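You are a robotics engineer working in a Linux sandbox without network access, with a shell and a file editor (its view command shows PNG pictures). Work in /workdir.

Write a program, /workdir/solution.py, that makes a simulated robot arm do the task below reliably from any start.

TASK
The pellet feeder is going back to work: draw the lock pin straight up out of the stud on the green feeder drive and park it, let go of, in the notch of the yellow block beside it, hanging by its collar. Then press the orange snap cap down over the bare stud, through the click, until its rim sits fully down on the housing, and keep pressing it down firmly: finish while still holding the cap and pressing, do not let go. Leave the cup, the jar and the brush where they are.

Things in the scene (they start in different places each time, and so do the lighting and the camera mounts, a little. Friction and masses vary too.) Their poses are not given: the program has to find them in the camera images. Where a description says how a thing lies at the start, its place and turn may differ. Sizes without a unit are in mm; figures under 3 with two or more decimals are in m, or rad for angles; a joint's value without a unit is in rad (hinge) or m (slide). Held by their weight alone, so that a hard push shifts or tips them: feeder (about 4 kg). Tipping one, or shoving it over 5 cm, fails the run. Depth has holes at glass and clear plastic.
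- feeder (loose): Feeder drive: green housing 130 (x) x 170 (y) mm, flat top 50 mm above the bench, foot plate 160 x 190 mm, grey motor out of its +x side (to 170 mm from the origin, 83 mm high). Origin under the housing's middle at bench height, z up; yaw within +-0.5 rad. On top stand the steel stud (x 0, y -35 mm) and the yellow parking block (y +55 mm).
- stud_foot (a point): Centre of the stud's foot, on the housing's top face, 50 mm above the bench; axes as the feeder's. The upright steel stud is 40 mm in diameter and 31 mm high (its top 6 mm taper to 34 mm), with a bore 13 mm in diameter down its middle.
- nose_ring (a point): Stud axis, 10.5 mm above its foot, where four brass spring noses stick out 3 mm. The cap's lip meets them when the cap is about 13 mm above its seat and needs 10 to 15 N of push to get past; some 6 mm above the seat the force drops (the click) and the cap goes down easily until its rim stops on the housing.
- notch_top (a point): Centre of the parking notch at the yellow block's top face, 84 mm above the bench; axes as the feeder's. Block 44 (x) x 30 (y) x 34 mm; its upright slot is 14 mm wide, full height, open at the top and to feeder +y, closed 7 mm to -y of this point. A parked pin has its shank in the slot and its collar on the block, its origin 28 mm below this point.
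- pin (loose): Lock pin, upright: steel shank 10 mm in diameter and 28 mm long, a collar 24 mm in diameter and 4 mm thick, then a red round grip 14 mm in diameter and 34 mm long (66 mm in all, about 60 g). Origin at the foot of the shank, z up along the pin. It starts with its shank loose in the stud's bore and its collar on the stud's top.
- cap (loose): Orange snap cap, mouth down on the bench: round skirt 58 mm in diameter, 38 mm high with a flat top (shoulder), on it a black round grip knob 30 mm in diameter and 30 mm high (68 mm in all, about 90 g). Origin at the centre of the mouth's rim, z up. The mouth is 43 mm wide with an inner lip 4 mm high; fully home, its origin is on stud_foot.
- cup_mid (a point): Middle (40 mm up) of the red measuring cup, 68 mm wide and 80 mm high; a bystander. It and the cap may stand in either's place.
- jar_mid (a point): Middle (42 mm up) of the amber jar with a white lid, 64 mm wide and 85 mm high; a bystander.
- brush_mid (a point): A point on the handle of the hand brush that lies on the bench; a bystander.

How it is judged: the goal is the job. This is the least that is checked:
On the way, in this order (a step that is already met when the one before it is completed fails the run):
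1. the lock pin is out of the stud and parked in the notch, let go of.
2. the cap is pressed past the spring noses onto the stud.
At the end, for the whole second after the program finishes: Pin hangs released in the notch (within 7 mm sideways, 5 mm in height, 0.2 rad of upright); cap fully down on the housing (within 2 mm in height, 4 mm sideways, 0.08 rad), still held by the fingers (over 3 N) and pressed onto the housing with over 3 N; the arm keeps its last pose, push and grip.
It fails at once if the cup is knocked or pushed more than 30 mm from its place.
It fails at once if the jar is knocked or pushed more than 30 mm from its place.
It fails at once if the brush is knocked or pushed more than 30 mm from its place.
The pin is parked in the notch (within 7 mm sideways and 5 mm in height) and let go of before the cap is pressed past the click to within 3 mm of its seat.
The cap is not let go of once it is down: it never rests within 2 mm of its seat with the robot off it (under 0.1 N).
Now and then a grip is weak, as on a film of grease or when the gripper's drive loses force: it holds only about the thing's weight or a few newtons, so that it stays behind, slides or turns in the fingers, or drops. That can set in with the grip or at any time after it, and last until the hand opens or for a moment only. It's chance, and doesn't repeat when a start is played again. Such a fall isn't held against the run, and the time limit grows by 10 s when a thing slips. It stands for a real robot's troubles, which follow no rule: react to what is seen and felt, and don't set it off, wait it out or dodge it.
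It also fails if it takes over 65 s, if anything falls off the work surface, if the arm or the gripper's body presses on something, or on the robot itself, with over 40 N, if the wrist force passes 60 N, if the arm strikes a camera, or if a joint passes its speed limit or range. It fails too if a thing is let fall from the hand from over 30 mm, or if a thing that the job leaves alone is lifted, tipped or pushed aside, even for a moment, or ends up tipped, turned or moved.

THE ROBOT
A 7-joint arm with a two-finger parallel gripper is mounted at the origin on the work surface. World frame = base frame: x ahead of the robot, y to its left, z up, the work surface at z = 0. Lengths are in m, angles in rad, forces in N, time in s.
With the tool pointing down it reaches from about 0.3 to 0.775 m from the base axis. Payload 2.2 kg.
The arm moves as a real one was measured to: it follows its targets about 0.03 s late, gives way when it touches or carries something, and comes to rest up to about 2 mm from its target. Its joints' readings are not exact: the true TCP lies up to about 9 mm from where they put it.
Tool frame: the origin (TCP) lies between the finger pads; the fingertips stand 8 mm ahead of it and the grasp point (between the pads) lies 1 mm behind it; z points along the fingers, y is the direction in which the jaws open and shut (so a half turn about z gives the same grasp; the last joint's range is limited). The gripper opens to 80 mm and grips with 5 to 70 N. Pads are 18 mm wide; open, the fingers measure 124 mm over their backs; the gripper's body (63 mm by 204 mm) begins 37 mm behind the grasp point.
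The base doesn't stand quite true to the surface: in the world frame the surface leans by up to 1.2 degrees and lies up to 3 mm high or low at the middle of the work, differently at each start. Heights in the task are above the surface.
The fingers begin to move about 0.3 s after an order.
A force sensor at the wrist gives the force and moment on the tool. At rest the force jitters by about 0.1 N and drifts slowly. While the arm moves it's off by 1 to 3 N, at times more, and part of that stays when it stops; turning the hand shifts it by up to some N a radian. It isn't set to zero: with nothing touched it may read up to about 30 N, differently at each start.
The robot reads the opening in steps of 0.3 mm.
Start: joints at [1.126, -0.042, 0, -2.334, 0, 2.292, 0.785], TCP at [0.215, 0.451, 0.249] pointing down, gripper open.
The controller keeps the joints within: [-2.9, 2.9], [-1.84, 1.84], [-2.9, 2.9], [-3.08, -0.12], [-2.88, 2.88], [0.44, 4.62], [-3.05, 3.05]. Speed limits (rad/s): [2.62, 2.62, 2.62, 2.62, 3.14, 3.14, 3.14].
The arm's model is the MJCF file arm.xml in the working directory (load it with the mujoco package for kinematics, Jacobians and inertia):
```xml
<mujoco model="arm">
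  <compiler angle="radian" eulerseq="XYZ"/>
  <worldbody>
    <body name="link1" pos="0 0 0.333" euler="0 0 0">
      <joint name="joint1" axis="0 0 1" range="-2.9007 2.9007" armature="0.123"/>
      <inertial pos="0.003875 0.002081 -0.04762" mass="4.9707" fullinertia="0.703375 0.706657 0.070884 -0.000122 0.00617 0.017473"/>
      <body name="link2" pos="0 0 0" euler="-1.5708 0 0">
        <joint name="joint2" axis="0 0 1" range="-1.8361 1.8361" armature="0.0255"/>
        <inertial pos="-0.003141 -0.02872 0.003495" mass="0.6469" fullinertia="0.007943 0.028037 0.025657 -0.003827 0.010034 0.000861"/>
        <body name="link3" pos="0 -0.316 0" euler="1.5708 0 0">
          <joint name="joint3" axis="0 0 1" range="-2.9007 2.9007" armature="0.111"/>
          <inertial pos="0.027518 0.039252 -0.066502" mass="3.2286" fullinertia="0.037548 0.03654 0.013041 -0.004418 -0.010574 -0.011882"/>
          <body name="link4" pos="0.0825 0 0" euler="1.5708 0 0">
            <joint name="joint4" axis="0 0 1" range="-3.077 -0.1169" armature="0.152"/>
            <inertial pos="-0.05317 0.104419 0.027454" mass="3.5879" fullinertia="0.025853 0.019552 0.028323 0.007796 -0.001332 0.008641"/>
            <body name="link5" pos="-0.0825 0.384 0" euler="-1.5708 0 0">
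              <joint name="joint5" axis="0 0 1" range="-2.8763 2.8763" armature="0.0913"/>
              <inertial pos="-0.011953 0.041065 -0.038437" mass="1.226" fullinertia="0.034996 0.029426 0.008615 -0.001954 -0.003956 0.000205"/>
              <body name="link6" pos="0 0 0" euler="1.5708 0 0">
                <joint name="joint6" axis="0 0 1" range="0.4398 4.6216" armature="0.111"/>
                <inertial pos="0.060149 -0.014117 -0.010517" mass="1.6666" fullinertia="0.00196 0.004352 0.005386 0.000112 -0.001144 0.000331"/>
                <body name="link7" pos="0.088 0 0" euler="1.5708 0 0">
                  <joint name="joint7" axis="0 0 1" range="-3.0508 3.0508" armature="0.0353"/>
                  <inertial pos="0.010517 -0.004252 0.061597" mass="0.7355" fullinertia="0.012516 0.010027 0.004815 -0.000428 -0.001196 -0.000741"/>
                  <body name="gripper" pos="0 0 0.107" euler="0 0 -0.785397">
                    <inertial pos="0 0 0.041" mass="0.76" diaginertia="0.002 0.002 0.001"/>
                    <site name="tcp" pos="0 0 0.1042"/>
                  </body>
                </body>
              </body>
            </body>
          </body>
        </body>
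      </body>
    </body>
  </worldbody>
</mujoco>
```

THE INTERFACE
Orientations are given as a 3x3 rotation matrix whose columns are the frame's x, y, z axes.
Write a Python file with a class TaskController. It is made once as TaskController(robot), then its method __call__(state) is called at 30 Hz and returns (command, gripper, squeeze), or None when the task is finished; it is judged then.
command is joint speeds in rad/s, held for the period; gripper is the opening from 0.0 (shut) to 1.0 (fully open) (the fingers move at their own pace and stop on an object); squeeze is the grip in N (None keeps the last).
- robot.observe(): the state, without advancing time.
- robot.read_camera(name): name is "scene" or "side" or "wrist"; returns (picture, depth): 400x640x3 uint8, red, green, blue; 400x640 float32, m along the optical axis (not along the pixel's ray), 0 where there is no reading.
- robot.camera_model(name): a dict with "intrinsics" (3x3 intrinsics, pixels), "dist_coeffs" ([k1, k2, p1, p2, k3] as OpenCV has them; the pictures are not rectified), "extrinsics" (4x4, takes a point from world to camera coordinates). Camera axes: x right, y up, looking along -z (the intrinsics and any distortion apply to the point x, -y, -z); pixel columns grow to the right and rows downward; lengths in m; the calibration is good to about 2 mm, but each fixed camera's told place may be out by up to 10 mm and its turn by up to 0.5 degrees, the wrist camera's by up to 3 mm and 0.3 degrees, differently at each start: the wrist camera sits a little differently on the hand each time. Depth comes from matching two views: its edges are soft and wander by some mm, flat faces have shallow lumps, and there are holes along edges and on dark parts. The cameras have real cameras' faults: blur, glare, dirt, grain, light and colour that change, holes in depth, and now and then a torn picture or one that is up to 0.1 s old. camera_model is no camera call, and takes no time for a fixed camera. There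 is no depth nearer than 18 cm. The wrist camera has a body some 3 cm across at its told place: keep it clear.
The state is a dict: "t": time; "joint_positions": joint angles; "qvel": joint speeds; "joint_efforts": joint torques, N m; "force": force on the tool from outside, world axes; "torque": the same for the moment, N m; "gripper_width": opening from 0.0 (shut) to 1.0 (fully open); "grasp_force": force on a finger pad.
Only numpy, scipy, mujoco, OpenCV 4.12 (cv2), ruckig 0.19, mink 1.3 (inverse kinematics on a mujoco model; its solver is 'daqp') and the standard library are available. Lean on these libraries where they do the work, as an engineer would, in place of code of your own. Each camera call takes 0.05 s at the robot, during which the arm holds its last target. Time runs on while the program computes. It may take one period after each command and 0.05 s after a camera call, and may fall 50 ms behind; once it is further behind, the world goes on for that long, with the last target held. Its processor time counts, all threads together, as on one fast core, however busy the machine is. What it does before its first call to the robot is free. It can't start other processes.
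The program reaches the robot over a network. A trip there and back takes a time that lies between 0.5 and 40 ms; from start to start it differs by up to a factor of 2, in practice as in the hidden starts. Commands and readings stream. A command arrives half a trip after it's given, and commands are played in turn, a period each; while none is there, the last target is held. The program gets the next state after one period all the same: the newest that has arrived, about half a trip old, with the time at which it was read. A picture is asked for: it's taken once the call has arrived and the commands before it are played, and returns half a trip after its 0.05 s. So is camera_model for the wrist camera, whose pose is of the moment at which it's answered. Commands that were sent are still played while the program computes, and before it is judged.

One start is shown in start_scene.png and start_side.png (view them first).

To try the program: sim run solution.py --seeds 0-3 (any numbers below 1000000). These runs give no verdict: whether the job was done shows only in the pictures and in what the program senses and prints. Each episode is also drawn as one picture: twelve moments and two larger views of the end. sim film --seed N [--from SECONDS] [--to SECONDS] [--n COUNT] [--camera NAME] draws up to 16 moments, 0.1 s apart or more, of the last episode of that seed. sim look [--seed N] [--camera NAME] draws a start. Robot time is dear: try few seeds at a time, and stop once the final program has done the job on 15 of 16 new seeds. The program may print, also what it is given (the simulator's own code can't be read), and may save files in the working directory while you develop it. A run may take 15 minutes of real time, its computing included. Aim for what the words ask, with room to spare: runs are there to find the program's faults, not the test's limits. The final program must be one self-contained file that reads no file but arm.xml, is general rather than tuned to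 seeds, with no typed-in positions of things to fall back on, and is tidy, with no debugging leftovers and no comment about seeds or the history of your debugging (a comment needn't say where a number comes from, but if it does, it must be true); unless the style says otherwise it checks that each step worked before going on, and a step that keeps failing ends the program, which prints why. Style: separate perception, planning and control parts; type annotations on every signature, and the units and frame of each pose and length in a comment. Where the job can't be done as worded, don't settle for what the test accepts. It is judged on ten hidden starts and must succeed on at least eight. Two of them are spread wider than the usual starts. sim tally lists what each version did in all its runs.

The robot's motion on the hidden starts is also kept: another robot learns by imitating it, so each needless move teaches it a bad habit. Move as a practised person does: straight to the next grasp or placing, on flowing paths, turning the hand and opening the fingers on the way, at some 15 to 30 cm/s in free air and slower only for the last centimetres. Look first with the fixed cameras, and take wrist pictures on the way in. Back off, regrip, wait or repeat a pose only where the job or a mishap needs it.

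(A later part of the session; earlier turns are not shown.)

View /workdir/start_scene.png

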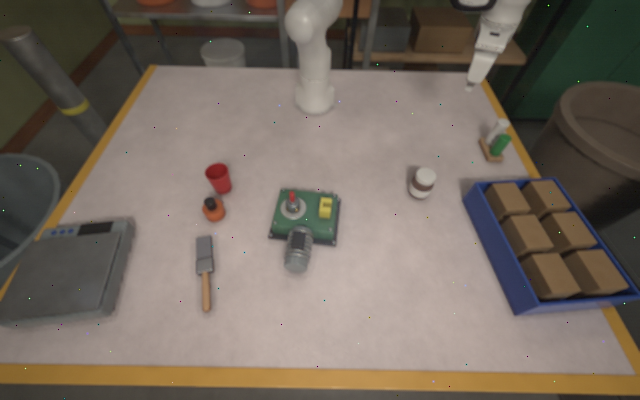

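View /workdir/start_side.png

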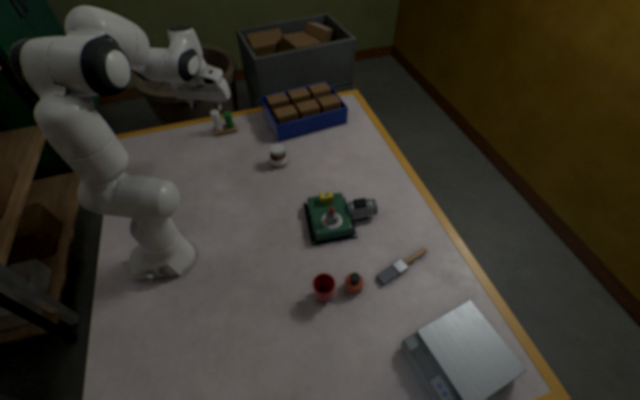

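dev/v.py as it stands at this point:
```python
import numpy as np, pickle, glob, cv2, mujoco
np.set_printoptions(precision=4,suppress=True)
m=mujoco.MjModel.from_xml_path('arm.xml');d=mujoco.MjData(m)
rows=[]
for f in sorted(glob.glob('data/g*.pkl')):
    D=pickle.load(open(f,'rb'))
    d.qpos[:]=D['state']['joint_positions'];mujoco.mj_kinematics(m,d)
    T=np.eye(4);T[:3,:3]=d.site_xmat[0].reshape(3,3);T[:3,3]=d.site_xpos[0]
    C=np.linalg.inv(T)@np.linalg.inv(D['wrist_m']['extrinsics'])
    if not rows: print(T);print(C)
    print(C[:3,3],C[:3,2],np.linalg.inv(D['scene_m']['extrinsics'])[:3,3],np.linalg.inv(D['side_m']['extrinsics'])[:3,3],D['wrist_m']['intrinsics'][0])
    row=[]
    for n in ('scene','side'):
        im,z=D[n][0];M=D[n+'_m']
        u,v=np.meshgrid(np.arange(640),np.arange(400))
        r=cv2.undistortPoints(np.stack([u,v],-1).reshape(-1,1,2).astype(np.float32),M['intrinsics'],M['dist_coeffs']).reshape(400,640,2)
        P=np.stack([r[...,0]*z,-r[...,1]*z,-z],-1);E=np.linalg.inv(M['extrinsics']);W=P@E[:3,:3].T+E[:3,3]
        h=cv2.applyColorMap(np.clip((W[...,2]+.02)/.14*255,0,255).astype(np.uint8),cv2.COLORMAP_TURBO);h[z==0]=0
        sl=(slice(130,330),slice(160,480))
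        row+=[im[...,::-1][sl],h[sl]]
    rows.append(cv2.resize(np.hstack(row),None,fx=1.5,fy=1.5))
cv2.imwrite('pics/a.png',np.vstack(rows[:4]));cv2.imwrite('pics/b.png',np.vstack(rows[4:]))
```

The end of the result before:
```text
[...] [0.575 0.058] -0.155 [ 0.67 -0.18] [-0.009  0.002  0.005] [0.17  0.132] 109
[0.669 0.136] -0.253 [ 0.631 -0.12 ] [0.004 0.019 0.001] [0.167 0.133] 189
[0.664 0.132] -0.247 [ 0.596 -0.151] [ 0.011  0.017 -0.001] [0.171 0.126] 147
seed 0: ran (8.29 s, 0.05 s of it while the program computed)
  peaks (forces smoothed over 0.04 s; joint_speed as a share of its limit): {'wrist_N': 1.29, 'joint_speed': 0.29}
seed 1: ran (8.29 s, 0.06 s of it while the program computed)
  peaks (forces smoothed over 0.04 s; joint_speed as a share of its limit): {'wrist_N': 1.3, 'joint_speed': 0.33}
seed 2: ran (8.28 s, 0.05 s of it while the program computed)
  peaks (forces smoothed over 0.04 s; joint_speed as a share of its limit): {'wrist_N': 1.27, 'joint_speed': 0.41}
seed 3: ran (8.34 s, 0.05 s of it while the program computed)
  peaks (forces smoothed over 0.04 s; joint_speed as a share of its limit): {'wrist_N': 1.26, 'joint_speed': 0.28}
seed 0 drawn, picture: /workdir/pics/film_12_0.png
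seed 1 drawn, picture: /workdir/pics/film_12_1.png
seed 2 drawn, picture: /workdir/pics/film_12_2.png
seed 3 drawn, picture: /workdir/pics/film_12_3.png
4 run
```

```bash
cd /workdir; cat > dev/v2.py <<'E'
exec(open('dev/p1.py').read())
import glob,pickle
np.set_printoptions(precision=4,suppress=True,linewidth=170)
rows=[];rows2=[]
for f in sorted(glob.glob('data/w*.pkl')):
    D=pickle.load(open(f,'rb'));ims={}
    arm=Arm(D['log'][0][1])
    for tag,im,z,M,st in D['pics']:
        E=np.linalg.inv(M['extrinsics']);W=(Lens(M).rays*z[...,None])@E[:3,:3].T+E[:3,3]
        h=cv2.applyColorMap(np.clip((W[...,2]+.02)/.14*255,0,255).astype(np.uint8),cv2.COLORMAP_TURBO);h[z==0]=0
        ims[tag]=im[...,::-1];ims[tag+'h']=h
        p,R=arm.fk(st['joint_positions']);print(f,tag,p,R.T@(E[:3,3]-p),st['force'])
    rows.append(np.hstack([ims['f1'],ims['f1h'],ims['f2']]));rows2.append(np.hstack([ims['c1'],ims['c1h'],ims['c2']]))
cv2.imwrite('pics/a.png',np.vstack(rows));cv2.imwrite('pics/b.png',np.vstack(rows2))
for st,q,p in D['log'][::5]:
    print(round(st['t'],3),(arm.fk(st['joint_positions'])[0]-p)*1e3,(st['joint_positions']-q)*1e3,st['force']-D['log'][0][0]['force'],round(st['gripper_width'],3))
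E
python dev/v2.py
```

View /workdir/pics/a.png

View /workdir/pics/b.png

```text
data/w22.pkl f0 [0.5702 0.0302 0.2098] [ 0.0819 -0.0096 -0.0845] [  1.656  -14.1522  -6.5046]
data/w22.pkl f1 [0.5702 0.0302 0.2098] [ 0.0819 -0.0096 -0.0845] [  1.8037 -13.9351  -6.8334]
data/w22.pkl f2 [0.571  0.0302 0.1596] [ 0.0819 -0.0096 -0.0845] [  1.662  -14.0476  -6.7359]
data/w22.pkl c1 [ 0.5384 -0.2566  0.1599] [ 0.0819 -0.0096 -0.0845] [  1.3197 -14.5207  -6.4106]
data/w22.pkl c2 [ 0.5388 -0.2569  0.1195] [ 0.0819 -0.0096 -0.0845] [  1.8453 -14.0251  -6.4384]
data/w5.pkl f0 [0.4368 0.1558 0.2104] [ 0.0819 -0.0096 -0.0845] [ -0.6457  -5.6331 -21.7742]
data/w5.pkl f1 [0.4368 0.1559 0.2104] [ 0.0819 -0.0096 -0.0845] [ -0.6678  -6.0151 -21.8586]
data/w5.pkl f2 [0.4381 0.1563 0.1599] [ 0.0819 -0.0096 -0.0845] [ -1.3288  -5.9321 -21.4576]
data/w5.pkl c1 [ 0.7006 -0.1034  0.1595] [ 0.0819 -0.0096 -0.0845] [ -0.9022  -5.8928 -21.4177]
data/w5.pkl c2 [ 0.7006 -0.1034  0.1194] [ 0.0819 -0.0096 -0.0845] [ -0.5213  -5.7866 -21.7461]
data/w71.pkl f0 [0.4153 0.0867 0.2104] [ 0.0819 -0.0096 -0.0845] [ 6.6582 -0.3655  0.1393]
data/w71.pkl f1 [0.4153 0.0868 0.2104] [ 0.0819 -0.0096 -0.0845] [ 6.9638 -0.4032  0.4102]
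data/w71.pkl f2 [0.4167 0.087  0.1599] [ 0.0819 -0.0096 -0.0845] [ 6.9854 -0.3283  0.5164]
data/w71.pkl c1 [ 0.539  -0.1666  0.1598] [ 0.0819 -0.0096 -0.0845] [ 6.8396 -0.1666  0.0411]
data/w71.pkl c2 [ 0.5393 -0.1668  0.1195] [ 0.0819 -0.0096 -0.0845] [ 6.6404 -0.4507  0.0965]
data/w79.pkl f0 [0.6738 0.148  0.2096] [ 0.0819 -0.0096 -0.0845] [  8.6155  14.9368 -25.846 ]
data/w79.pkl f1 [0.6737 0.148  0.2096] [ 0.0819 -0.0096 -0.0845] [  8.4147  14.4165 -25.5138]
data/w79.pkl f2 [0.6743 0.1481 0.1596] [ 0.0819 -0.0096 -0.0845] [  8.5679  14.4574 -25.5821]
data/w79.pkl c1 [ 0.5516 -0.111   0.1596] [ 0.0819 -0.0096 -0.0845] [  8.9061  14.7384 -25.7063]
data/w79.pkl c2 [ 0.5512 -0.1109  0.1195] [ 0.0819 -0.0096 -0.0845] [  8.224   14.96   -25.4722]
0.0 [-0.0095  0.0063  0.0008] [ 0.0166  0.0031  0.0059  0.0061  0.0004 -0.003   0.0009] [0. 0. 0.] 1.001
0.267 [-1.7604  1.1826  0.1567] [ 4.1729  0.5968  0.0323  1.168  -0.0023 -0.5477  0.2098] [-0.2601 -0.0974  0.0033] 1.001
0.433 [-4.7748  3.8549  0.6177] [12.4041  2.9749 -0.3844  5.529   0.0135 -3.1555  1.4277] [-0.9922  0.2236  0.2532] 0.985
0.6 [-7.939   6.4163  0.493 ] [21.9192  5.0853 -1.7193  8.0197  0.0705 -4.8058  4.119 ] [-1.4259  0.2816  0.0121] 0.805
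0.767 [-11.761    8.6765   1.0843] [32.8606  1.7135 -3.4583  5.6395  0.1157 -5.4668  8.7608] [-2.6186  0.3557  1.5781] 0.598
0.933 [-15.343    9.7257   2.3771] [41.7844 -8.5169 -5.3677 -3.198   0.1526 -5.4688 10.1185] [-0.9784  0.2972 -1.2895] 0.502
1.1 [-18.5554  10.0354   1.9667] [ 47.3533 -19.443   -6.9283 -18.3741   0.1991   0.2421   9.4906] [-0.5073  0.4282 -0.5646] 0.498
1.267 [-19.8589  10.839    1.9254] [ 48.3355 -27.2443  -7.7897 -29.4665   0.218    4.2315   6.7337] [-0.7912  0.7616 -0.24  ] 0.498
1.433 [-19.872   10.4832   1.7937] [ 44.3564 -35.199   -8.1131 -43.1634   0.1982  13.7393  -1.807 ] [ 0.4826 -1.0454 -0.4488] 0.498
1.6 [-18.982   9.458   0.901] [ 37.6242 -38.6646  -7.7342 -53.6262   0.1576  22.2715  -6.4393] [0.4385 1.2247 0.0389] 0.498
1.767 [-16.9791   8.0428   0.777 ] [ 29.7021 -39.2679  -6.7784 -57.6803   0.1187  25.9941  -9.5189] [ 0.2459  1.3397 -0.9249] 0.498
1.933 [-13.9525   6.0757   0.1811] [ 21.4468 -35.5537  -5.5245 -55.9678   0.0599  27.6225 -10.8169] [ 1.9542 -0.3985  0.5152] 0.498
2.1 [-10.1361   4.0028  -0.2241] [ 14.1775 -28.4008  -4.3384 -47.2243   0.0303  25.3004 -10.0584] [ 0.6441 -0.7999  0.5755] 0.498
2.267 [-6.0413  1.9416 -0.5056] [  8.2617 -18.7209  -3.4989 -32.9709   0.0115  19.7116  -8.0824] [ 0.6773 -0.4468  0.4853] 0.498
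2.433 [-2.3805  0.3124 -0.6617] [  4.1545  -8.6638  -3.0876 -17.0203  -0.0209  12.7665  -5.6197] [ 1.0045 -0.627  -0.4213] 0.498
2.6 [-0.1046 -0.507  -0.5577] [ 2.1613 -2.0496 -2.998  -5.7658 -0.0137  7.3899 -3.6499] [ 0.8142 -0.6583 -0.0955] 0.498
2.825 [ 0.1401 -0.1552 -0.3895] [ 2.053  -1.1904 -2.444  -3.8672  0.0052  6.2213 -2.7405] [ 0.6204 -0.5029 -0.305 ] 0.498
3.05 [ 0.1278 -0.1415 -0.0317] [ 2.0699 -1.625  -2.4379 -3.5952  0.0085  5.4739 -2.7344] [ 0.7959 -0.5331 -0.3557] 0.498
3.217 [-0.3254 -0.2494  7.3648] [  2.069  -10.1105  -2.4454   3.566   -0.003  -13.9294  -2.7321] [ 0.3794 -1.0107  1.5721] 0.498
3.383 [-0.2377 -0.235   9.2277] [  2.0645 -11.7344  -2.4352   6.7107   0.0011 -21.3106  -2.676 ] [ 0.4715 -0.5886 -0.0022] 0.498
3.55 [ 0.0915 -0.1808  1.6481] [ 2.0688 -1.3287 -2.4481  2.8346 -0.0054 -5.9369 -2.6832] [ 0.779  -1.0443 -1.6423] 0.498
3.717 [ 0.452  -0.0966 -1.4254] [ 2.0802  3.5034 -2.4523  2.005   0.0149  1.2222 -2.6609] [ 0.5298 -0.4122 -0.4796] 0.498
3.883 [ 0.7153 -0.0369 -0.3728] [ 2.0689  1.9892 -2.4373  2.0212  0.0054  1.2241 -2.6678] [ 0.684  -0.8173 -0.0811] 0.498
4.108 [ 1.5486  1.5858 -0.4223] [ 4.1104  5.5961 -2.4356  8.0627 -0.0024 -1.3245 -1.047 ] [ 0.6592 -0.2293  0.1545] 0.498
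4.275 [ 4.0741  6.5569 -0.9602] [ 10.5179  18.1774  -2.4406  28.7122   0.0113 -12.6172   8.0611] [1.2607 0.2633 0.1649] 0.498
4.442 [ 6.8839 10.8315 -0.5074] [ 16.4917  26.8101  -2.503   44.4533   0.0055 -20.3433  13.0625] [ 1.1992 -0.278  -0.0595] 0.498
4.608 [ 9.084  13.9652 -0.4244] [ 22.5282  31.7484  -3.1729  52.503    0.022  -24.3046  17.8752] [1.0662 0.5765 0.0226] 0.498
4.775 [10.0593 15.3301 -0.3001] [ 27.4256  31.0367  -4.1889  50.8321   0.0003 -23.5874  21.6862] [ 0.1315 -1.3136  0.2112] 0.498
4.942 [ 9.6306 14.5035 -0.2055] [ 28.9898  26.029   -4.8911  42.0654  -0.0165 -19.6101  22.9094] [ 1.5422 -0.418   0.8665] 0.498
5.108 [ 8.0652 11.9544 -0.2409] [ 26.6144  19.3027  -5.0924  30.4833  -0.0003 -14.1837  20.9367] [-0.6932 -1.1433 -1.0515] 0.498
5.275 [ 5.7898  8.0029 -0.2468] [20.2598 12.7198 -4.8641 19.6542  0.0134 -9.2939 15.5969] [ 0.3352 -1.9701 -0.4679] 0.498
5.442 [ 3.3557  3.6406 -0.3053] [12.1235  7.7104 -4.5415 11.4389  0.0099 -5.5869  8.494 ] [ 0.0063 -1.2775  0.3768] 0.498
5.608 [ 1.427   0.2086 -0.3694] [ 5.2738  4.5384 -4.2215  6.2211  0.0089 -3.224   2.3905] [ 0.4209 -0.5924  0.2212] 0.498
5.775 [ 0.8461 -0.5019 -0.4068] [ 3.0972  3.5004 -3.5123  4.4488  0.002  -2.3065  0.5293] [ 0.8543 -0.8163  0.1105] 0.498
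5.942 [ 0.9558  0.0051 -0.4135] [ 3.0391  3.5193 -2.5748  4.4485 -0.0062 -2.2551  0.5493] [ 0.8754 -0.4426 -0.4012] 0.498
6.167 [0.7602 0.0456 3.0055] [ 3.0396 -3.5025 -2.5745  4.7847  0.0065 -9.7303  0.5569] [ 0.7594 -0.4769  0.3897] 0.498
6.333 [-0.3887  0.2471  8.9739] [  3.0236 -18.0446  -2.5981   2.1036   0.0197 -22.537    0.5412] [ 0.099  -1.0211  1.5483] 0.498
6.5 [-0.1104  0.1897  4.1733] [  3.0321  -8.1581  -2.5766   1.8911  -0.0009 -12.8301   0.5474] [-0.3384 -0.8347 -0.9285] 0.498
6.667 [ 0.2682  0.1174 -0.7854] [ 3.0366  2.5615 -2.5591  1.8736  0.004  -0.5402  0.5345] [ 0.9709 -0.5165 -0.8208] 0.498
6.833 [ 0.4896  0.0651 -0.5508] [ 3.0443  2.2639 -2.5792  1.8693  0.0041  0.2451  0.5358] [ 0.1036 -0.2017  0.0364] 0.498
```

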